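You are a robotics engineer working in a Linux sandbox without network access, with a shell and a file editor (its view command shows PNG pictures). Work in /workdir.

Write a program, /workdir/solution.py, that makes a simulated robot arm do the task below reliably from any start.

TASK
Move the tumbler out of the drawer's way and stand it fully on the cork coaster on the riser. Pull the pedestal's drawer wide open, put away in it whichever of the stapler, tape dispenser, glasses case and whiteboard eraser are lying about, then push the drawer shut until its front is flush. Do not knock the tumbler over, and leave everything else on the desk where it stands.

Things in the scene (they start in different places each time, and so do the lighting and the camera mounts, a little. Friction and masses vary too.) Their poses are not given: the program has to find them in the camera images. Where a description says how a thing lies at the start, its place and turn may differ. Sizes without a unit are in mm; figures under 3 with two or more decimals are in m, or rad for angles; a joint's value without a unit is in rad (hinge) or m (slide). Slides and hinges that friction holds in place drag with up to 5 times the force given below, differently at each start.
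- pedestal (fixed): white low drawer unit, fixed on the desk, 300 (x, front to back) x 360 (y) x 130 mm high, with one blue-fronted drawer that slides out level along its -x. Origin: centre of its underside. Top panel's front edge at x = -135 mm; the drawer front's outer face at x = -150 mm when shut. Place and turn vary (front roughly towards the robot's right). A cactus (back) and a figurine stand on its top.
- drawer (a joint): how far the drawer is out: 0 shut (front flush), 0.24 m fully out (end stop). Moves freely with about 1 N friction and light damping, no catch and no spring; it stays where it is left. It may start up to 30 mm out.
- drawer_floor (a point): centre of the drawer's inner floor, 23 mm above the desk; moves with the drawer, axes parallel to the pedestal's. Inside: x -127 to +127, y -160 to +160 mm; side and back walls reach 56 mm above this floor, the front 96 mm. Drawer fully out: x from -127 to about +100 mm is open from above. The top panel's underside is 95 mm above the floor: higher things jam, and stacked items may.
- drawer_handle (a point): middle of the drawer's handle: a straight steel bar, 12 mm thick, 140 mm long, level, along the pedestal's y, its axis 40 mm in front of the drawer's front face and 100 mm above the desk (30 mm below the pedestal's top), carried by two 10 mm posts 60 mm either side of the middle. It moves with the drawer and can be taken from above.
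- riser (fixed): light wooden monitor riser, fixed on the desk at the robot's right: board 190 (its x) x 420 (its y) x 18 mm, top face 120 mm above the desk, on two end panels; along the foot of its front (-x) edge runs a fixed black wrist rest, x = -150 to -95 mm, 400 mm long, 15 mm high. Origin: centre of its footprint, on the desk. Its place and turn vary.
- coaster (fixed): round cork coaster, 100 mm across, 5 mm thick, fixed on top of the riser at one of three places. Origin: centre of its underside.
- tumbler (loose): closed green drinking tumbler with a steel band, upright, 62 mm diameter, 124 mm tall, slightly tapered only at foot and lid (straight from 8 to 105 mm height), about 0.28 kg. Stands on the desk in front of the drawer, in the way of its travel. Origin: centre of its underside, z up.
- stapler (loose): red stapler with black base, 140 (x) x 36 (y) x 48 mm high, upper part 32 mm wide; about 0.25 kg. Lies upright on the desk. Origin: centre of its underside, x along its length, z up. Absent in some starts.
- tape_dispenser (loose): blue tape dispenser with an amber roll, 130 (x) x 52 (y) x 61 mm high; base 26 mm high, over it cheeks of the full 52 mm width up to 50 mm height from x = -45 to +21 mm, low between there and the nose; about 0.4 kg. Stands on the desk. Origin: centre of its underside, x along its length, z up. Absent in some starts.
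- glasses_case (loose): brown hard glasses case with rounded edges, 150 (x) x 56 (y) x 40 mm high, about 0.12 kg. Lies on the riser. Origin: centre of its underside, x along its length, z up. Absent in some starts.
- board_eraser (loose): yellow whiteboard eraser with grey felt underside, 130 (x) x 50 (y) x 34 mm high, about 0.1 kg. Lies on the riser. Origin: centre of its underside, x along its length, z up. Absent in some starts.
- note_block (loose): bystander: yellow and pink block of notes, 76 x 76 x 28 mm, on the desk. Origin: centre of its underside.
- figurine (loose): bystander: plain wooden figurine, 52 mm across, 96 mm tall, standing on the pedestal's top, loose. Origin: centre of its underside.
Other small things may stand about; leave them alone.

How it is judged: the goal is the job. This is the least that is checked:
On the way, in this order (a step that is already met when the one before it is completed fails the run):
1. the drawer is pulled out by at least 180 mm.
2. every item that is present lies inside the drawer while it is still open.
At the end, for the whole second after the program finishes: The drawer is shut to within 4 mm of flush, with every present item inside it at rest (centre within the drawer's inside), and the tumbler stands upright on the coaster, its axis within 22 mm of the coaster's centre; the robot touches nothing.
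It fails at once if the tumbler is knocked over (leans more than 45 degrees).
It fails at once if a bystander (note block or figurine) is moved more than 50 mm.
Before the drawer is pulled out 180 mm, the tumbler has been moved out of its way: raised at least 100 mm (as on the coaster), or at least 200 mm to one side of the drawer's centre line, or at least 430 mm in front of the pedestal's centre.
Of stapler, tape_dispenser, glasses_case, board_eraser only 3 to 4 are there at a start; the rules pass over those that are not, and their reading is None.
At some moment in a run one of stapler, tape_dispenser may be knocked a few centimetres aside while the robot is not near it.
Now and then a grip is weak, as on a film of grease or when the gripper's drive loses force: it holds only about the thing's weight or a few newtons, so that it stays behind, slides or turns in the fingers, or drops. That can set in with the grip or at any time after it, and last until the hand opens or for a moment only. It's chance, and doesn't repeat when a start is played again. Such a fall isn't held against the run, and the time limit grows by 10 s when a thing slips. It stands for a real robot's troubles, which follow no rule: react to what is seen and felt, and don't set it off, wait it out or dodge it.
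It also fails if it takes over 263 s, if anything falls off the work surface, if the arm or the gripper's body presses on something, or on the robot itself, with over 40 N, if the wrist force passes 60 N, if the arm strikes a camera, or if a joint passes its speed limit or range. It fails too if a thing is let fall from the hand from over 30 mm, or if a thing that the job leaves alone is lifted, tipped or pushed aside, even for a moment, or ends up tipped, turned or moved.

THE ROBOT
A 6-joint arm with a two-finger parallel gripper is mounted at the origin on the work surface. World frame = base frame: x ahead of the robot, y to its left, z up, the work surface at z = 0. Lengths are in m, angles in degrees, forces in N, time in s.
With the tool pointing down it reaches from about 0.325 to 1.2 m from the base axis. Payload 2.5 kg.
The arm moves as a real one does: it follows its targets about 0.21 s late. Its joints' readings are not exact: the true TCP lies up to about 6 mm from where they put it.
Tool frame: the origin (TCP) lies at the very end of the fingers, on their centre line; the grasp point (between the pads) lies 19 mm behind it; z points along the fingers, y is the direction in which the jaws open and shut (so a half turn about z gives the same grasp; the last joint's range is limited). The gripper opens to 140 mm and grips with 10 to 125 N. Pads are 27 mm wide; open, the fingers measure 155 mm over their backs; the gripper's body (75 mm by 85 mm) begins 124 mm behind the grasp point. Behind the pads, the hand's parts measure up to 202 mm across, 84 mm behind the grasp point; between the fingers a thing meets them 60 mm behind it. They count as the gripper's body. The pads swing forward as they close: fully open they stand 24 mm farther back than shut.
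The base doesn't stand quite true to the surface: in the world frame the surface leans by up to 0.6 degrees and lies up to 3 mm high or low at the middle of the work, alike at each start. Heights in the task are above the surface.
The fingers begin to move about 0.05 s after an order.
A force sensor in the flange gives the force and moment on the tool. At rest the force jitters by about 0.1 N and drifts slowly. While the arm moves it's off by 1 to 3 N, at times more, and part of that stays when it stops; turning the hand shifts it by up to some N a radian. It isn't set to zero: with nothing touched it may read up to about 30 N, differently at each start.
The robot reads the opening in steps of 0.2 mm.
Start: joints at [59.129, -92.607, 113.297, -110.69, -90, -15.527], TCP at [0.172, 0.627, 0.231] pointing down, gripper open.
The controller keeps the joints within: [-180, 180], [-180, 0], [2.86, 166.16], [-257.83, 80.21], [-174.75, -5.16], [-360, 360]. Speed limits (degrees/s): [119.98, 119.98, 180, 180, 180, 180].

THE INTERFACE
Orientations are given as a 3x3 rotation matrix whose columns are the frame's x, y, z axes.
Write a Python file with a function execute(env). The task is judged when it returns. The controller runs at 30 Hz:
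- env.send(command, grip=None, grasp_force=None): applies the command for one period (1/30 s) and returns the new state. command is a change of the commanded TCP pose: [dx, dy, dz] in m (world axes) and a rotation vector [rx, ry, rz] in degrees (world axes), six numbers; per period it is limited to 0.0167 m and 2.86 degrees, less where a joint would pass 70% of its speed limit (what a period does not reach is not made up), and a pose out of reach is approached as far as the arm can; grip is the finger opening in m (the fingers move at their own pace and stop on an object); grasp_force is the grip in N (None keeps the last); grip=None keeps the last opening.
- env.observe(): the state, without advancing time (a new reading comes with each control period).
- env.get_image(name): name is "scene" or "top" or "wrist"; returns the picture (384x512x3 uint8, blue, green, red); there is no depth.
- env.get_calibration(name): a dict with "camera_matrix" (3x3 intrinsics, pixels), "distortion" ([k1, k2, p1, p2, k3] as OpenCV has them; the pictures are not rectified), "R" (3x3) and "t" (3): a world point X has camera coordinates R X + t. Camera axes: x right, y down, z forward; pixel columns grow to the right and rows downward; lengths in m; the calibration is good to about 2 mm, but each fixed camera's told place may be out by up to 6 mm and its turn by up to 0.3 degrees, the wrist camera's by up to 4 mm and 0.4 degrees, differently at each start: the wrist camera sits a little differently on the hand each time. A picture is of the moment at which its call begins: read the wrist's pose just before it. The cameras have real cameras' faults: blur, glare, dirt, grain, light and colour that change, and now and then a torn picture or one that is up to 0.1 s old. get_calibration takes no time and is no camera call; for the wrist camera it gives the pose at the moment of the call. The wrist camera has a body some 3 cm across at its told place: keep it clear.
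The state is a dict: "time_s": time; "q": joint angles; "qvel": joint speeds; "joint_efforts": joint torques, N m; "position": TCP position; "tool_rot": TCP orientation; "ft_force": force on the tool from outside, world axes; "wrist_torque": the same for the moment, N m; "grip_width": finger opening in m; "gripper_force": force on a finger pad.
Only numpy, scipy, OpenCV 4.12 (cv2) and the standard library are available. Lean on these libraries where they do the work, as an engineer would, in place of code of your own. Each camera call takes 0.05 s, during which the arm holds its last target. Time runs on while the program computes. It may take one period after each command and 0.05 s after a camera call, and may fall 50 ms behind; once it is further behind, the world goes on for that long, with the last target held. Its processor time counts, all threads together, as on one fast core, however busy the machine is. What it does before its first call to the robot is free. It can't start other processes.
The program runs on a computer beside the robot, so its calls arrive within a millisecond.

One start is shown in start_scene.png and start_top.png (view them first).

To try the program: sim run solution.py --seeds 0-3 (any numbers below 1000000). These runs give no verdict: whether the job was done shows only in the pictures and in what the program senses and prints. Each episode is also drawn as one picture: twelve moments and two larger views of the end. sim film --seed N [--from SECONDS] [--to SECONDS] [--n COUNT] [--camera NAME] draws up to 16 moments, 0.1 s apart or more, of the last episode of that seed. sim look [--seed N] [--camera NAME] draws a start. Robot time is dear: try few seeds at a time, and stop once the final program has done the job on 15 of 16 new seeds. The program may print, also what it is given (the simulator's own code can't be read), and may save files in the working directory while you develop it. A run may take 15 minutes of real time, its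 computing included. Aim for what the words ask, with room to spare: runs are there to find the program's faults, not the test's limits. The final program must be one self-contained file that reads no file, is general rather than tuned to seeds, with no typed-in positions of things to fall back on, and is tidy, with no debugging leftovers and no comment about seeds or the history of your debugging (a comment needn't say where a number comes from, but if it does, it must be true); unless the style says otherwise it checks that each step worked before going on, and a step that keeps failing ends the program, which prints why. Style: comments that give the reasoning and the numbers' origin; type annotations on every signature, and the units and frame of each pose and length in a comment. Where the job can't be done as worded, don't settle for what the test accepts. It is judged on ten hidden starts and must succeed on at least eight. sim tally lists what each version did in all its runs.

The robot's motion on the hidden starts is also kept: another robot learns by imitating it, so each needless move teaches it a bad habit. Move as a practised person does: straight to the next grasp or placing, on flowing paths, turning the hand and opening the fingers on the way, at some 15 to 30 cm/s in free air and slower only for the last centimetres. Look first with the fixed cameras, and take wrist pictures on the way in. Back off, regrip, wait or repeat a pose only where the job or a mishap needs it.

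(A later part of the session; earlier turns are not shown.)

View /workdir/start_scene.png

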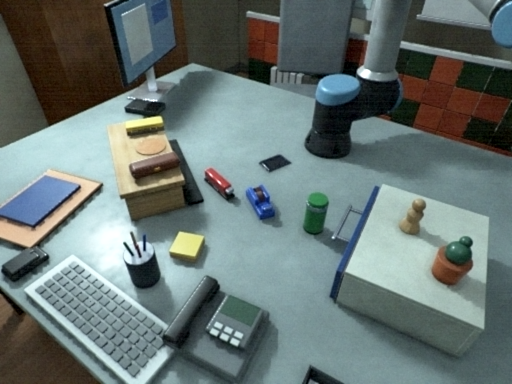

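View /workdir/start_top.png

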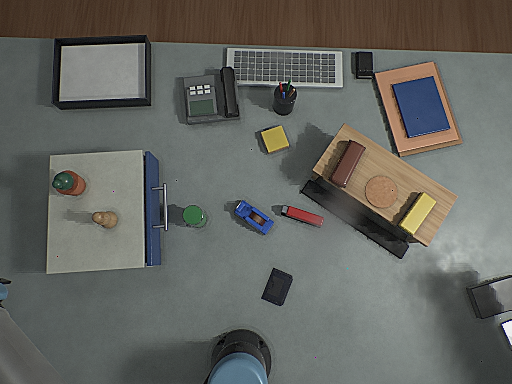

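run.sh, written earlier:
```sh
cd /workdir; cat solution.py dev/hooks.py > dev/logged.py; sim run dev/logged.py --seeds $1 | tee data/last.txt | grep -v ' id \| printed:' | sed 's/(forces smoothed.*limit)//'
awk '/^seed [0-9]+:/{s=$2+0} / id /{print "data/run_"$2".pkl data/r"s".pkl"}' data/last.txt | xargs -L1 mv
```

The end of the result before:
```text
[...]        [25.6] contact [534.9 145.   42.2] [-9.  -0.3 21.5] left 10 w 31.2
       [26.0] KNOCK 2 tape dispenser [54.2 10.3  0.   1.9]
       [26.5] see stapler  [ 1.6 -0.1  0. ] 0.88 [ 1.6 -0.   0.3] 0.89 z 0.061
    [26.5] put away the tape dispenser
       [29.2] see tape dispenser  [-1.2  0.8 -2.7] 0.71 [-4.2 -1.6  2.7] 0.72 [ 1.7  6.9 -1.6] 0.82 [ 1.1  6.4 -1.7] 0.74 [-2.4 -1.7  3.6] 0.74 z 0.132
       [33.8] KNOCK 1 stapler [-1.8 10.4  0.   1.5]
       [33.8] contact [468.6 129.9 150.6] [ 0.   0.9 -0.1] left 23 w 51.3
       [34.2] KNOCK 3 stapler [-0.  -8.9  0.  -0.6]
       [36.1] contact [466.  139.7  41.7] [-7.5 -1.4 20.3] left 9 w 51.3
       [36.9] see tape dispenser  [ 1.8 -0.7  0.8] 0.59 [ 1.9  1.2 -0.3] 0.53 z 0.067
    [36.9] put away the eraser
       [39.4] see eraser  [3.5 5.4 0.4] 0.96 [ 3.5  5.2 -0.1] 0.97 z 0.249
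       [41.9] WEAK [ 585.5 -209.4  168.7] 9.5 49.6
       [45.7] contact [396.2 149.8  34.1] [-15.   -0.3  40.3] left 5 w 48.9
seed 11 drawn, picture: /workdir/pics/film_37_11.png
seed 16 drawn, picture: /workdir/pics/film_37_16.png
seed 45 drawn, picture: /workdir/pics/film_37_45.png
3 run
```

```bash
cd /workdir; python3 dev/lg.py 11 41.7 42.4 2;python3 dev/lg.py 11 45.4 46; cat > dev/dim.py <<'E'
import pickle,sys; sys.path.insert(0,'.')
from solution import *
K={k.name:k for k in (TUMBLER,STAPLER,TAPE,CASE,ERASER)}
rows=[]
for name,k in K.items():
  tiles=[]
  for s in (0,1,9,11,16):
    log,ims,fits=pickle.load(open(f'data/r{s}.pkl','rb'))
    F=[f for f in fits if f[1]==name]
    if not F: tiles.append(np.zeros((380,380,3),'uint8'));continue
    f=F[0];n,st,c,im=ims[f[0]];v=View(im,c);v.usable=f[6]
    p,q=fit([v],Thing(k,f[4]));pts,nr,px=find_edges(v,Thing(k,p),.005)
    h=v.project(to_world(p,k.hull));cen=h.mean(0);z=6 if k is TUMBLER else 4
    M=np.array([[z,0,190-z*cen[0]],[0,z,190-z*cen[1]]]);big=cv2.warpAffine((255*(im/255)**.8).astype('uint8'),M,(380,380),flags=cv2.INTER_CUBIC)
    cv2.polylines(big,[cv2.convexHull((h*z+M[:,2]).astype('int32'))],True,(255,0,255),1)
    for u in px*z+M[:,2]: cv2.circle(big,tuple(u.astype(int).tolist()),1,(255,255,255),-1)
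    tiles.append(big)
  rows.append(np.hstack(tiles))
cv2.imwrite('pics/z.png',np.vstack(rows))
d=pickle.load(open('data/s37.pkl','rb'))
V=[View(np.median(d[n],0).astype('uint8'),d[n+'_cal']) for n in('top','scene')];D=Desk(V)
V=[View(np.median(d[n],0).astype('uint8'),d[n+'_cal']) for n in('top','scene')]
for v in V:
    p=search(v,CASE,at_height(D.riser.pose,.12),.2,D.on_riser);print(to_local(D.riser.pose,p[:3]),p[3]-D.riser.pose[3])
cv2.imwrite('pics/o1.png',cv2.resize(np.hstack([V[0].score(replace(CASE,limits=(-1,1)))[80:240,280:470],V[1].score(replace(CASE,limits=(-1,1)))[90:250,60:250]])*400+100,None,fx=3,fy=3))
E
python3 dev/dim.py
```

View /workdir/pics/z.png

View /workdir/pics/o1.png

```text
41.70 [ 610.2 -256.7  166.7] [ 2.  -1.1  0.5] [-0.2 -1.  -1.2] 49.4 18.3
41.77 [ 603.6 -244.1  168.1] [ 2.6 -0.3 -0.5] [ 0.2 -0.8 -1.3] 49.4 18.3
41.83 [ 596.5 -230.6  168.7] [ 0.8 -0.7 -0.2] [ 0.6 -0.7 -1. ] 49.4 18.3
41.90 [ 589.2 -216.5  168.8] [ 1.6 -1.5 -1.1] [ 0.7 -0.7 -1.1] 49.4 18.3
41.97 [ 581.7 -202.2  168.6] [ 2.1  0.  -1. ] [ 0.7 -0.7 -1. ] 49.6 7.0
42.03 [ 574.2 -187.8  168.3] [ 1.3  0.9 -1.9] [ 0.5 -0.7 -1.1] 48.9 25.5
42.10 [ 566.6 -173.3  167.9] [ 2.6 -0.1 -0.1] [ 0.8 -0.4 -0.9] 48.9 25.5
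42.17 [ 558.9 -158.8  167.5] [ 1.5  1.4 -1.5] [ 0.6 -0.4 -0.9] 48.9 25.5
42.23 [ 551.3 -144.2  167.1] [ 2.   0.3 -0.8] [ 0.7 -0.5 -0.9] 48.9 25.5
42.30 [ 543.7 -129.7  166.6] [ 0.8 -0.7 -0.3] [ 0.6 -0.4 -0.9] 48.9 25.5
42.37 [ 536.  -115.1  166.2] [ 1.3 -0.5 -0.7] [ 0.5 -0.6 -0.7] 48.9 25.5
45.42 [ 395.9  149.8   41.7] [ 0.1 -1.2  0.2] [ 0.4 -0.  -0.1] 48.9 25.5
45.45 [ 395.9  149.8   40.8] [-0.3 -0.9  0.1] [ 0.3  0.1  0.2] 48.9 25.5
45.48 [ 395.9  149.8   39.9] [ 0.1 -1.3 -0.4] [ 0.2 -0.  -0. ] 48.9 25.5
45.52 [ 395.9  149.8   38.9] [ 0.4 -1.2  0.3] [ 0.4 -0.1  0.1] 48.9 25.5
45.55 [ 395.9  149.8   38. ] [-0.2 -1.3  0.3] [ 0.4  0.1  0. ] 48.9 25.5
45.58 [ 395.9  149.8   37.1] [ 0.1 -0.8  0. ] [ 0.4 -0.   0.1] 48.9 25.5
45.62 [ 395.9  149.8   36.2] [ 0.2 -0.3 -0.1] [ 0.3 -0.   0.1] 48.9 25.5
45.65 [ 395.9  149.8   35.2] [-0.8 -1.6  4. ] [-2.5  2.8  0.3] 48.9 25.9
45.68 [ 396.2  149.8   34.6] [-15.1  -1.1  40.4] [ 1.9 56.5 -0.1] 48.9 29.2
45.72 [ 396.9  149.8   34.4] [-20.8  -1.   55. ] [ 2.7 74.5 -0.1] 48.9 30.4
45.75 [ 397.5  149.7   34.1] [-19.8  -0.3  58.6] [ 2.6 70.8 -0. ] 48.9 31.0
[-0.09319372 -0.00591027  0.12      ] 3.0327361918919316
[-0.07990077  0.01875814  0.12      ] 2.160071565894767
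[ WARN:0@2.255] global loadsave.cpp:1063 imwrite_ Unsupported depth image for selected encoder is fallbacked to CV_8U.
```

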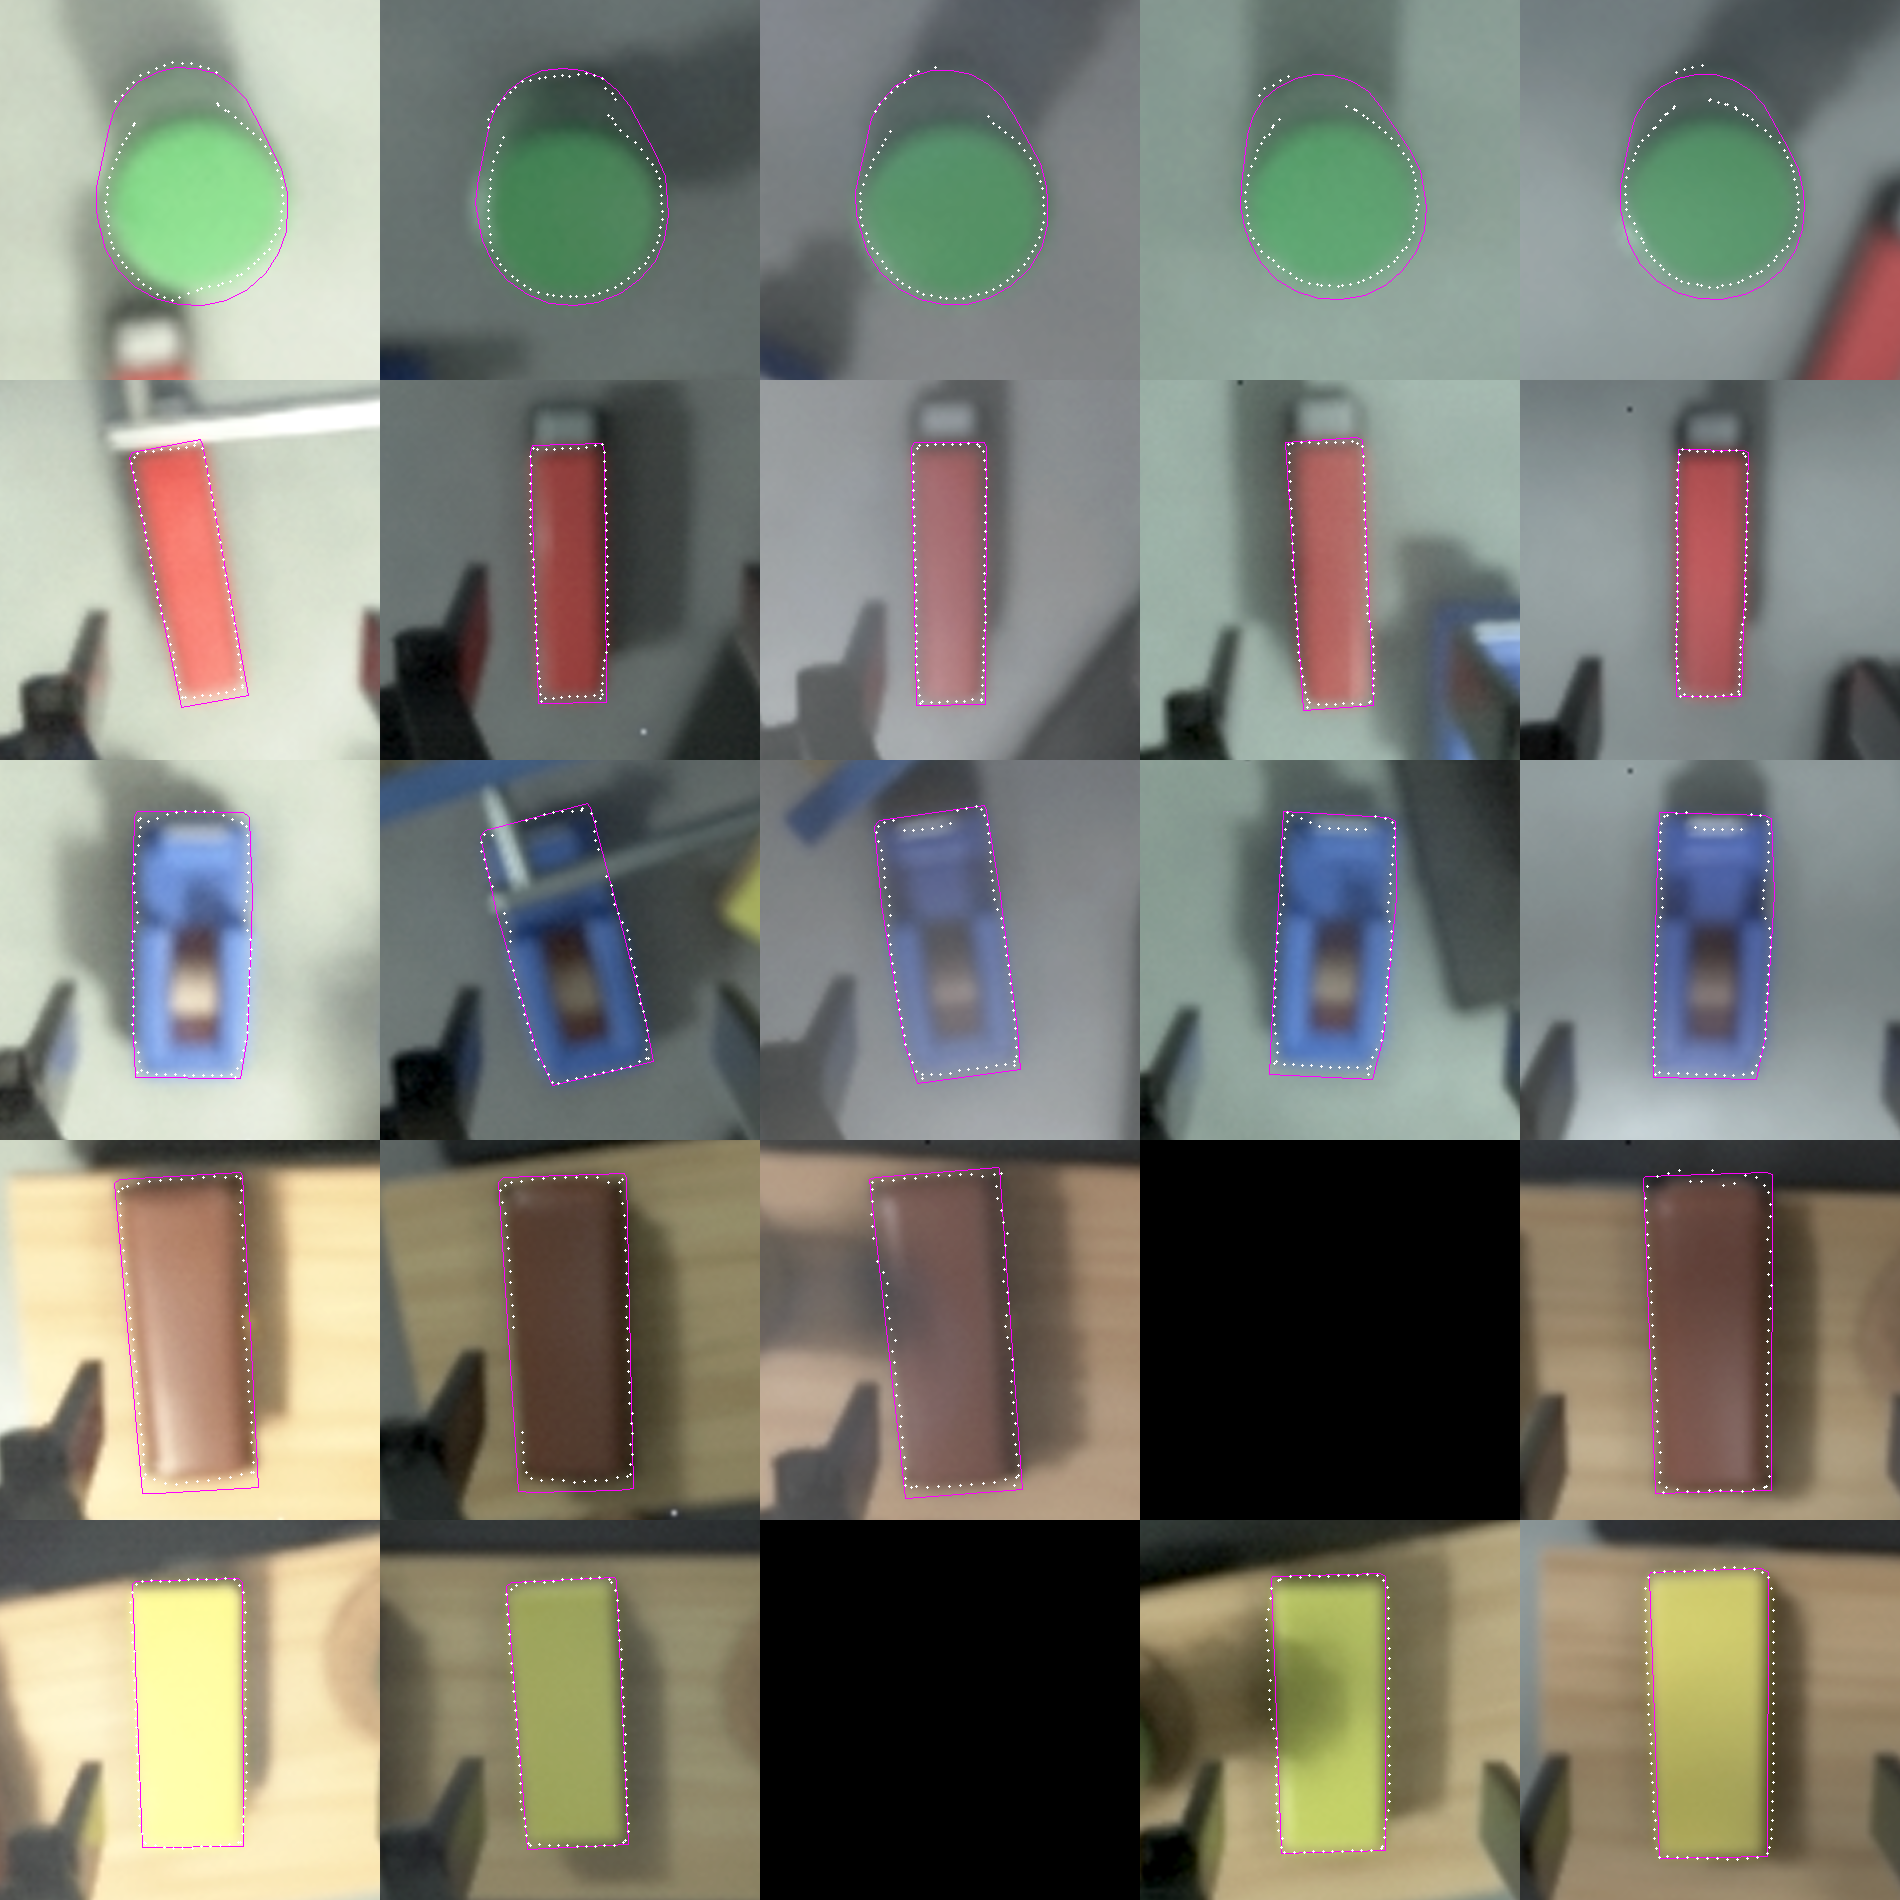

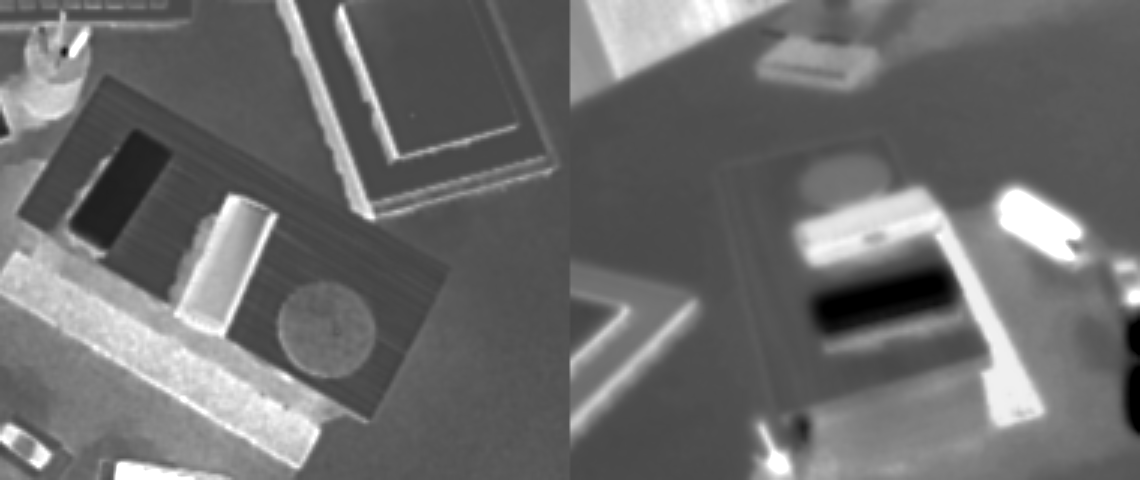

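```bash
cd /workdir; PYTHONPATH=dev python3 - <<'E'
from ed import Ed
with Ed() as r:
    r.between('TUMBLER = Kind(','COASTER = Kind','''LID = Kind("tumbler", (0.062, 0.062, 0.124), GREEN, cylinder(0.054, 0.114, 0.124))
TUMBLER = replace(LID, hull=np.vstack([cylinder(0.062, 0.006, 0.1), LID.hull]))
''')
    r("BROWN = (0.25, -1.0, 0.6)","BROWN = (0.3, -1.0, 0.65)")
    r("box(0.150, 0.056, 0.010, 0.030), box(0.140, 0.040, 0.0, 0.040)","box(0.146, 0.054, 0.010, 0.030), box(0.136, 0.040, 0.0, 0.040)")
    r("RED, box(0.120,","RED, box(0.117,")
    r("box(0.130, 0.052, 0.0, 0.026)","box(0.126, 0.051, 0.0, 0.026)")
    r("CREEP = 0.014               # m/s into a contact: the arm is stiff, and takes 0.1 s to stop","CREEP = 0.013               # m/s into a contact: the force peaks at about 2 N for each mm/s")
    r("# N: ample for 0.4 kg, yet a thing slides before the wrist is overloaded","# N a pad: several times the heaviest item's weight")
    r('''        self.faltered |= weak
''','''        # A lapse may fall between two readings, but the pads come back from it harder than before.
        self.faltered |= weak or (self.holding and self.state["gripper_force"] > 1.3 * GRIP)
''')
    r.between("        for view in views:\n            view.hide(corners(solid(self.notes)))","        self.stored: list",'''        board = at_height(self.riser.pose, RISER.size[2])
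        self.items = self.present((CASE, ERASER), board, 0.2, partial(self.on_riser, margin=0.035))
        self.coaster = self.find_coaster(board)
        for view, thing in product(views, (self.notes, self.riser)):
            view.hide(to_world(thing.pose, thing.kind.hull))  # in warm light, parts of these look red
        self.items += self.present((STAPLER, TAPE), np.array([0.5, -0.1, 0.0]), 0.45, self.on_desk)
''')
    r("        self.coaster = self.find_coaster(board)\n        self.clutter","        self.clutter")
    r("[]  # in the drawer","[]  # items pass to this list as they are put away")
    r.between("    def find_coaster","        if votes.max()",'''    def present(self, kinds: Sequence[Kind], centre: Array, radius: float, allowed: Region) -> list[Thing]:
        """Locate those of these kinds that are there."""
        finds = [locate(self.first_views, kind, centre, radius, allowed) for kind in kinds]
        return [thing for thing, rating in finds if rating > thing.kind.faintest]

    def find_coaster(self, board: Array) -> Thing:
        """Find the coaster on the riser, given the pose of the board's top."""
        for view, item in product(self.first_views, self.items):
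            view.hide(to_world(item.pose, item.kind.hull))
        xs, ys = (np.arange(-s, s, 0.004) for s in np.subtract(RISER.size[:2], COASTER.size[0]) / 2)
        centres = to_world(board, list(product(xs, ys, [0.0])))
        top, scene = (rim_votes(view, COASTER, centres).reshape(xs.size, ys.size) for view in self.first_views)
        # The slanting scene view may be 12 mm out, so its votes count that far about.
        votes = top + 0.3 * scene + 0.7 * cv2.dilate(scene, np.ones((7, 7)))
''')
    r('''    def on_riser(self, points: Array) -> Array:
        """Which points lie over the riser's board."""
        return np.all(np.abs(to_local(self.riser.pose, points)[:, :2]) < np.divide(RISER.size[:2], 2), axis=1)''','''    def on_riser(self, points: Array, margin: float = 0.0) -> Array:
        """Which points lie over the riser's board, at least `margin` from its edges."""
        limits = np.divide(RISER.size[:2], 2) - margin
        return np.all(np.abs(to_local(self.riser.pose, points)[:, :2]) < limits, axis=1)''')
    r('''            # Up to 9 mm may be the cameras' disagreement.
            if rating > 1.5 * item.kind.faintest and displacement(item, found.pose) > 0.009:''','''            # Up to 14 mm may be the cameras' disagreement or a late picture.
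            if rating > 1.5 * item.kind.faintest and displacement(item, found.pose) > 0.014:''')
    r.between("        poses = []\n","    def align_cameras",'''        model = Thing(LID, thing.pose) if thing.kind is TUMBLER else thing  # from above only its lid is sharp
        poses = []
        for _ in range(frames):
            view = self.robot.wrist_view(self.load)
            pose, share = fit([view], model, 0.015)
            if radius and share < 0.8:
                rough = Thing(model.kind, facing(search(view, model.kind, model.pose, radius, None), model.pose[3]))
                pose, share = max((pose, share), fit([view], rough, 0.015), key=lambda result: result[1])
            # The desk may not fill this picture, so the colour is only compared with what lies beside it.
            edge = contrast(view, Thing(replace(model.kind, limits=(-1.0, 1.0)), pose))
            if share > 0.4 and edge > model.kind.faintest / 3:
                if any(np.linalg.norm(pose[:2] - other[:2]) < 0.004 for other in poses):
                    return pose, view
                poses.append(pose)
            self.robot.step()
            self.robot.step()
        raise Mishap(f"the {thing.kind.name} is not where it should be")

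''')
    r.between("        lowest = shifted(robot.goal, z=-0.014)","    def take_handle",'''        standing = level - self.load.pose[2]  # height of the TCP when the load stands on the surface
        lowest = at_height(robot.goal, standing - 0.006)  # the fingertips are still clear of it
        could_slide = 0.8 * (thing.kind.size[2] + self.load.pose[2])  # most of the grip's depth
        robot.move(lowest, CREEP, ramp=6)
        robot.run(lambda: robot.jolt[2] > TOUCH or (robot.faltered and robot.sent[2] < standing + could_slide))
        if robot.jolt[2] <= TOUCH:  # it may hang lower than it was taken, so creep from here
            robot.halt()
            robot.move(lowest, CREEP, ramp=6)
            robot.run(lambda: robot.jolt[2] > TOUCH)
        robot.brake()
        if robot.position[2] > standing + could_slide:
            raise Mishap("it came down on something")
        thing.pose, self.load = at_height(shifted(robot.goal, *self.load.pose), level), None
        robot.opening, robot.held_width = thing.kind.size[1] + 2 * gap, None
        self.watch_for_knocks([item for item in self.desk.items if item is not thing])
        robot.release(robot.opening)
        robot.move(at_height(robot.goal, max(solid(thing).high, FLOOR_Z + TAPE.size[2]) + HEADROOM), FAST)
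        robot.run(lambda: robot.position[2] > standing + 0.005)
        seen = self.sight(thing)[0]
        if thing.kind is TUMBLER or displacement(thing, seen) > 0.008:  # else the hand knows it better
            thing.pose = seen

''')
    r('''        if items:
            self.desk''','''        if items:
            self.robot.step()  # sets the fingers going
            self.desk''')
    r("            robot.opening = 0.0\n            if not np.any","            if not np.any")
s=open('dev/hooks.py').read()
s=s.replace("_pk.dump((E.log,E.ims,E.fits)","_pk.dump((E.log,[(*m[:3],cv2.imencode('.jpg',m[3],[1,96,cv2.IMWRITE_JPEG_SAMPLING_FACTOR,0x111111])[1]) for m in E.ims],[(*f[:6],cv2.imencode('.png',f[6])[1]) for f in E.fits])")
open('dev/hooks.py','w').write(s)
open('dev/ld.py','w').write('''import pickle,cv2
def load(s):
    log,ims,fits=pickle.load(open(f'/workdir/data/r{s}.pkl','rb'))
    if ims[0][3].ndim==3: return log,ims,fits
    return log,[(*m[:3],cv2.imdecode(m[3],1)) for m in ims],[(*f[:6],cv2.imdecode(f[6],0)) for f in fits]
''')
s=open('dev/wr.py').read().replace("pickle.load(open(f'data/r{s}.pkl','rb'))","load(s)").replace("tiles=[]","from ld import load\ntiles=[]");open('dev/wr.py','w').write(s)
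E
python3 dev/t2.py | cut -d' ' -f1,10-23;  bash dev/run.sh 45,37,25
```

```text
0 glas 0.13 eras 0.18 votes 1.92/0.74 stap 0.60 tape 0.53 [-0.037  0.132] out
1 glas 0.13 eras 0.19 votes 1.72/1.09 stap 0.53 tape 0.42 [-0.029  0.132] out
2 glas 0.11 eras 0.15 votes 1.54/0.92 stap 0.01 tape 0.00 [-0.033 -0.128] out 17
3 glas 0.13 eras 0.14 votes 1.62/0.92 stap 0.66 tape 0.45 [-0.025 -0.128] out 2
4 glas 0.00 eras 0.15 votes 1.64/0.95 stap 0.65 tape 0.52 [-0.033 -0.124] out 16
5 glas 0.11 eras 0.12 votes 1.72/0.90 stap 0.55 tape 0.35 [-0.017 -0.004] out 1
6 glas 0.15 eras 0.20 votes 1.70/0.64 stap 0.00 tape 0.52 [-0.025 -0.004] out 28
7 glas 0.15 eras 0.20 votes 1.68/0.81 stap 0.67 tape 0.53 [-0.025  0. 
8 glas 0.13 eras 0.18 votes 1.62/0.71 stap 0.57 tape 0.00 [-0.033  0.132] out
9 glas 0.08 eras 0.00 votes 1.02/0.62 stap 0.35 tape 0.41 [-0.037 -0.124] out 20
10 glas 0.11 eras 0.17 votes 1.33/0.67 stap 0.00 tape 0.46 [-0.025 -0.132] out 14
11 glas 0.00 eras 0.14 votes 1.62/0.87 stap 0.52 tape 0.38 [-0.037 -0.124] out 5
16 glas 0.11 eras 0.14 votes 1.33/0.87 stap 0.50 tape 0.36 [-0.033  0.156] out
18 glas 0.09 eras 0.09 votes 1.65/1.08 stap 0.48 tape 0.00 [-0.029 -0.124] out 28
22 glas 0.15 eras 0.18 votes 1.54/0.62 stap 0.58 tape 0.45 [-0.033  0.008] out
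25 glas 0.00 eras 0.10 votes 1.63/0.75 stap 0.52 tape 0.32 [-0.025 -0.128] out -0
28 glas 0.13 eras 0.12 votes 1.87/0.74 stap 0.00 tape 0.50 [-0.033  0.132] out
31 glas 0.10 eras 0.13 votes 1.92/0.60 stap 0.69 tape 0.43 [-0.025  0.132] out
32 glas 0.09 eras 0.15 votes 1.69/0.67 stap 0.57 tape 0.02 [-0.021  0.124] out
34 glas 0.17 eras 0.18 votes 1.96/0.77 stap 0.12[ 0.451 -0.292  0.  
35 glas 0.00 eras 0.14 votes 1.73/0.92 stap 0.59 tape 0.46 [-0.033 -0.124] out 2
37 glas 0.16 eras 0.15 votes 1.65/0.77 stap 0.65 tape 0.51 [-0.025 -0.128] out 9
38 glas 0.09 eras 0.13 votes 1.36/0.69 stap 0.48 tape 0.39 [-0.029 -0.124] out 27
39 glas 0.12 eras 0.13 votes 1.51/0.89 stap 0.41 tape 0.49 [-0.033 -0.124] out 16
44 glas 0.10 eras 0.17 votes 1.62/0.89 stap 0.54 tape 0.37 [-0.025 -0.124] out 4
45 glas 0.19 eras 0.13 votes 1.77/0.86 stap 0.60 tape 0.46 [-0.029 -0.004] out 14
seed 45: ran (69.95 s, 1.65 s of it while the program computed)
  peaks : {'wrist_N': 21.05, 'joint_speed': 0.52}
    [0.0] look over the desk
    To put away: glasses case, eraser, stapler, tape dispenser
    [1.1] stand the tumbler on the coaster
       [4.4] see tumbler  [-5.3  2.5  0.5] 1.00 [-6.   4.  -0.1] 1.00 z 0.233
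       [9.0] see coaster  [ 4.5  1.3 -3.5] 0.98 [ 3.2  4.2 -1.7] 0.94 z 0.242
       [10.1] contact [ 597.  -347.6  185.7] [0.  1.4 6.8] left 13 w 61.5
       [11.0] see tumbler  [ 2.3 -0.5  0.6] 0.99 [ 2.4 -0.4  0.9] 0.94 z 0.206
    [11.0] open the drawer
    [11.0] move the tape dispenser aside
       [13.3] see tape dispenser  [-1.6  3.2 -0.1] 0.89 [-1.8  2.9 -0.1] 0.89 z 0.166
       [18.3] contact [ 284.  -266.6   19.3] [-1.8  3.2 16.7] left 12 w 51.6
       [19.2] see tape dispenser  [-0.3 -1.9 -0.8] 0.93 [ 0.  -6.2 -0.9] 0.76 [-0.9 -0.8 -1.1] 0.89 z 0.053
       [21.5] see drawer front  [-2.1  0.4  0. ] 0.84 [-1.9 -0.3  0.3] 0.90 z 0.194
          out 14.2 -> 14.4
       [25.6] see drawer front  [1.2 0.3 0.5] 0.86 [ 0.  -0.4  0.5] 0.83 z 0.099
          out 232.0 -> 232.4
    [25.6] put away the stapler
       [27.1] see stapler  [ 3.6  3.8 -0.6] 1.00 [ 3.5  3.9 -0.2] 1.00 z 0.134
       [32.6] contact [617.   83.5  42. ] [-4.8  0.2 14.7] left 11 w 31.2
       [33.4] see stapler  [ 0.9 -1.5 -0.2] 0.75 [ 2.1 -2.9  0.4] 0.99 z 0.061
    [33.4] put away the tape dispenser
       [36.0] see tape dispenser  [ 0.3 -2.7 -0.8] 0.91 [ 0.2 -2.2 -0.7] 0.91 z 0.143
       [41.8] contact [553.9  61.   42.1] [-5.7  2.1 20.7] left 11 w 51.3
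       [42.5] see tape dispenser  [ 0.4 -1.5 -0.2] 0.57 [ 0.4 -1.2 -0.2] 0.69 z 0.061
    [42.5] put away the eraser
       [44.5] see eraser  [ 0.8  0.8 -1. ] 0.95 [ 0.1 -0.9 -0.7] 0.84 z 0.238
       [45.8] KNOCK 2 stapler [-18.5 -44.3   0.   -0.3]
       [49.5] contact [482.3  52.6  32.6] [-3.3 -0.5 10.5] left 12 w 49.4
       [50.2] see eraser  [ 0.1 -1.5 -0.9] 0.95 [ 0.9 -1.5 -0.6] 0.96 z 0.052
    [50.2] put away the glasses case
       [53.3] see glasses case  [2.3 4.  0.3] 0.93 [1.4 2.  0.8] 0.82 z 0.252
       [60.0] contact [407.5  53.9  32.2] [-2.7  1.4 12.2] left 11 w 55.3
       [60.8] see glasses case  [-0.8 -1.1 -1.7] 0.65 [-0.9 -0.8 -1.2] 0.68 z 0.052
    [60.8] shut the drawer
       [62.9] see drawer front  [-1.2  2.3  0.3] 0.75 [-1.4  1.7  0.8] 0.60 z 0.205
          out 232.4 -> 230.5
       [67.0] contact [489.2 133.8  82.9] [  0.2 -11.2  -0.4] left 17 w 13.1
       [67.8] see drawer front  [-2.4 -4.9  0.7] 0.80 [ 0.5 -3.2  0.4] 0.80 z 0.099
          out -2.6 -> 1.8
    Done.
seed 37: ran (67.98 s, 2.4 s of it while the program computed)
  peaks : {'wrist_N': 21.24, 'joint_speed': 0.44}
    [0.0] look over the desk
    To put away: glasses case, eraser, stapler, tape dispenser
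    [1.1] stand the tumbler on the coaster
       [4.5] see tumbler  [-8.5  1.4 -0.6] 1.00 [-8.1  1.5  0. ] 1.00 z 0.232
       [7.0] contact [544.9  23.2 118.8] [-4.2 -0.5 10.9] left 85 w 52.8
       [7.0] WEAK [545.   23.2 126.1] 0.0 39.4
    While trying to stand the tumbler on the coaster: it slipped out of the fingers.
       [9.9] FOUND tumbler (0.062, 0.062, 0.124) [545.6  19.1   0.   57.6]
       [10.6] see tumbler  [-1.2  3.8 -0.2] 1.00 [-1.1  3.5 -0.6] 1.00 z 0.233
       [15.5] see coaster  [ 8.6  5.3 -3.1] 0.98 [ 8.4  4.  -1.8] 1.00 z 0.243
       [16.6] contact [ 527.1 -413.5  185.6] [-0.5  4.1 11.5] left 12 w 60.8
       [17.5] see tumbler  [1.9 0.1 0.6] 1.00 [3.5 0.6 7. ] 1.00 z 0.205
    [17.5] open the drawer
       [20.3] see drawer front  [-3.4  4.5  0.2] 0.53 [-3.5  4.   0.2] 0.54 z 0.222
          out 8.8 -> 5.0
       [24.5] see drawer front  [-2.1  0.6  0.7] 0.54 [-3.6 -0.3  0.6] 0.60 z 0.099
          out 208.0 -> 208.0
    [24.5] put away the tape dispenser
       [26.1] see tape dispenser  [-2.6  5.   4.2] 0.85 [1.5 7.4 2.9] 0.79 [ 1.  -1.4 -4.9] 0.79 [2.5 7.  2. ] 0.75 [-1.3  0.1 -5.8] 0.74 z 0.136
       [27.7] contact [422.1 -92.4  19.7] [  3.6  -3.  -19. ] left 91 w 51.3
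    While trying to put away the tape dispenser: the hand bumped into something.
       [32.4] contact [686.2 118.6  42.8] [-5.1 -0.1 14. ] left 13 w 51.3
       [33.3] see tape dispenser  [ 0.4 -3.6  0.9] 0.59 [ 0.2 -4.3  0.7] 0.59 z 0.062
    [33.3] put away the stapler
       [35.9] see stapler  [-0.7  5.5  1.2] 1.00 [1.1 7.3 1.4] 0.97 z 0.130
       [41.7] contact [620.8 117.3  42. ] [-5.9  1.2 15.1] left 11 w 31.5
       [42.5] see stapler  [-0.6 -1.1 -0.6] 0.88 [-0.6 -0.8 -0.5] 0.97 z 0.061
    [42.5] put away the eraser
       [44.5] see eraser  [ 0.1 -0.8 -0.3] 0.97 [-0.4  1.8 -0.7] 0.99 z 0.238
       [49.4] contact [557.2 108.   32.6] [-6.9  0.2 17.8] left 12 w 49.4
       [50.1] see eraser  [-1.2 -1.9  0.4] 0.79 [ 0.2 -3.1  0.8] 0.94 z 0.052
    [50.1] put away the glasses case
       [52.4] see glasses case  [-0.4 -1.1 -0.2] 0.94 [-0.3  2.6 -0.6] 0.93 z 0.250
       [58.2] contact [483.1 105.9  32.7] [-4.9  0.5 16.6] left 12 w 55.3
       [58.9] see glasses case  [-1.6 -4.5 -1.2] 0.75 [-1.6 -3.9 -1.3] 0.62 z 0.052
    [58.9] shut the drawer
       [61.0] see drawer front  [-0.2  0.8 -1.6] 1.00 [-3.2  2.9  0.2] 0.59 z 0.205
          out 208.0 -> 204.8
       [65.0] contact [569.2 165.5  83. ] [ -0.7 -11.5   0.7] left 15 w 13.1
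       [65.9] see drawer front  [-4.  -4.6  0.4] 0.60 [-3.4 -4.2  0.2] 0.63 z 0.099
          out -3.4 -> 0.8
    Done.
seed 25: ran (58.93 s, 1.28 s of it while the program computed)
  peaks : {'wrist_N': 30.57, 'joint_speed': 0.45}
    [0.0] look over the desk
    To put away: eraser, stapler, tape dispenser
    [1.0] stand the tumbler on the coaster
       [4.4] see tumbler  [-4.2  5.6  0.3] 0.95 [-4.1  5.5 -1. ] 0.97 z 0.233
       [9.4] see coaster  [ 7.8  3.7 -1.7] 1.00 [ 7.2  3.1 -2.2] 0.98 z 0.238
       [10.5] contact [ 477.7 -454.1  185.8] [0.2 1.7 8. ] left 13 w 61.0
       [11.4] see tumbler  [-0.1  1.3  0.1] 1.00 [-0.1  1.4 -3.3] 1.00 z 0.206
    [11.4] open the drawer
    [11.4] move the stapler aside
       [13.5] see stapler  [1.9 1.4 0.5] 0.86 [2.3 0.5 0.3] 0.84 z 0.154
       [18.1] contact [ 234.9 -293.4   19.2] [ 0.   3.5 18.5] left 11 w 31.2
       [18.9] see stapler  [-3.5  1.1 -0.5] 1.05 [-3.   2.  -0.5] 0.98 z 0.038
       [21.3] see drawer front  [ 2.6 -1.2  0.8] 0.56 [ 2.4 -0.8  0.5] 0.55 z 0.194
          out -0.1 -> 0.7
       [25.6] see drawer front  [5.5 1.3 1.2] 0.60 [5.8 1.6 1.1] 0.55 z 0.099
          out 232.0 -> 230.2
    [25.6] put away the tape dispenser
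       [27.2] see tape dispenser  [ 3.2  1.1 -0.9] 0.79 [-2.2 -0.2 -3.5] 0.79 [ 2.8  0.3 -0.9] 0.78 [-2.6 -1.2 -3.6] 0.78 z 0.154
       [32.6] contact [550.9  34.9  42.3] [-6.3  0.9 16.7] left 12 w 51.3
       [33.4] see tape dispenser  [-1.1 -0.5  0.5] 0.79 [-1.5 -0.4  0.7] 0.79 z 0.061
    [33.4] put away the stapler
       [35.9] see stapler  [-2.5  2.2  0.3] 1.00 [-2.5  2.2  0.4] 1.00 z 0.134
       [41.2] contact [486.3  51.6  48.1] [-7.3  1.9 22.8] left 24 w 31.0
       [41.6] see stapler  [-2.  -1.9 -0.3] 0.92 [-2.2 -1.9 -0.6] 0.94 z 0.048
    [41.6] put away the eraser
       [44.0] see eraser  [ 4.2 -4.2  0.6] 0.97 [ 3.6 -5.5  0.8] 0.88 z 0.239
       [49.3] contact [421.8  38.4  32.6] [-2.6 -1.   8.5] left 12 w 49.4
       [50.0] see eraser  [-1.  -2.6 -0.3] 0.88 [-0.8 -2.1  0. ] 0.84 z 0.052
    [50.0] shut the drawer
       [52.1] see drawer front  [ 8.  -1.  -3.2] 0.98 [5.5 4.5 0.2] 0.65 [5.5 4.3 0.3] 0.62 z 0.200
          out 230.2 -> 225.8
       [56.0] contact [440.2 112.7  83. ] [ -1.  -12.6   1.1] left 24 w 13.1
       [56.8] see drawer front  [ 3.3 -1.9  0.7] 0.57 [ 3.3 -2.1  1. ] 0.58 z 0.099
          out 0.4 -> 2.0
    Done.
seed 25 drawn, picture: /workdir/pics/film_40_25.png
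seed 37 drawn, picture: /workdir/pics/film_40_37.png
seed 45 drawn, picture: /workdir/pics/film_40_45.png
3 run
```

```bash
cd /workdir; python3 dev/lg.py 37 6.2 7.2 2; python3 dev/lg.py 37 27.1 27.8 2;python3 dev/wr.py 37 25.2 26.2; cp pics/w.png pics/o1.png; python3 dev/wr.py 25 26.5 27.3; python3 -c "
import cv2,numpy as np
a=np.vstack([cv2.imread('pics/o1.png')[:400],cv2.imread('pics/w.png')[:400]])
cv2.imwrite('pics/w.png',cv2.resize(np.vstack([np.hstack([a[r*400+120:r*400+340,c*480+130:c*480+350] for c in range(4)]) for r in range(2)]),None,fx=2,fy=2))"
```

View /workdir/pics/w.png

```text
6.22 [ 544.3   23.4   60.1] [-1.5  0.2  5.3] [ 2.   7.   0.5] 61.3 17.8
6.28 [ 544.5   23.4   60.2] [-0.1 -0.4  4.1] [-0.1  2.8  0.5] 61.3 18.6
6.35 [ 544.5   23.4   60.2] [-0.8 -0.6  4.7] [ 0.2  4.4  0.6] 61.3 18.6
6.42 [ 544.5   23.4   60.2] [-0.1 -0.9  0.5] [-1.   1.3  1. ] 60.8 18.6
6.48 [ 544.2   23.4   60.3] [ 0.4 -0.5 -2.1] [-0.8 -0.4  0.7] 60.8 18.9
6.55 [ 544.    23.5   61.5] [ 0.1 -1.2 -2.2] [-1.  -0.5  0.5] 60.8 18.3
6.62 [ 543.9   23.5   64.8] [ 0.1 -1.2 -2.9] [-1.  -0.6  0.6] 60.8 18.3
6.68 [ 543.9   23.5   70.8] [ 0.1 -1.  -3.1] [-1.1 -0.4  0.6] 60.8 18.3
6.75 [ 544.    23.5   79.7] [-0.5 -0.8 -2.9] [-1.2  1.   0.7] 60.5 18.3
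6.82 [ 544.2   23.4   91.1] [-1.6 -0.4 -2.1] [-1.3  1.1  0.6] 60.3 18.3
6.88 [ 544.4   23.4  104.2] [-0.9 -0.8 -1.9] [-1.2  1.2  0.5] 59.5 18.2
6.95 [ 544.9   23.2  118.7] [-4.5 -1.1 11.6] [-2.3 14.3  0.5] 52.8 15.4
7.02 [ 545.1   23.2  133.2] [-0.2 -1.   1.6] [-1.   0.9  0.6] 25.8 0.0
7.08 [ 545.9   23.   141.2] [ 0.3 -0.1  5.4] [-1.  -0.1  0.7] 1.7 0.0
7.15 [ 545.8   23.   137.9] [-0.2 -0.1  0.4] [-1.2  0.1  0.7] 10.4 0.0
27.11 [421.9 -92.2  22.3] [ 1.7  1.9 -0. ] [ 1.4 -0.8 -0.6] 83.1 0.0
27.18 [421.8 -92.2  20. ] [ 0.9  2.2  0.1] [ 1.5 -0.8 -0.6] 83.1 0.0
27.24 [421.9 -92.2  18.8] [ 1.   1.9  0.1] [ 1.3 -0.8 -0.7] 83.1 0.0
27.31 [421.9 -92.2  18.1] [ 1.5  1.8 -0.2] [ 1.4 -0.8 -0.7] 80.8 0.0
27.38 [421.9 -92.2  17.7] [ 1.1  2.   0.2] [ 1.5 -0.7 -0.7] 65.0 0.0
27.44 [422.2 -92.5  17.8] [-0.7  3.8 11.1] [ 6.1  7.6 -0.8] 51.6 17.7
27.51 [422.3 -92.5  17.8] [-2.2  4.7 14.5] [11.1 14.3 -0.8] 51.6 18.3
27.57 [422.3 -92.5  17.8] [-3.3  5.1 15.9] [13.1 18.  -1.1] 51.6 18.4
27.64 [422.3 -92.5  17.8] [-2.   4.3 12.4] [ 9.8 12.7 -0.8] 51.6 18.1
27.71 [422.1 -92.4  18. ] [ 1.5  1.5 -5.2] [ 1.2 -1.5 -0.7] 51.3 18.3
27.77 [421.6 -92.   18.7] [ 0.6  2.4 -4.5] [ 2.7  0.3 -0.6] 51.3 18.4
```

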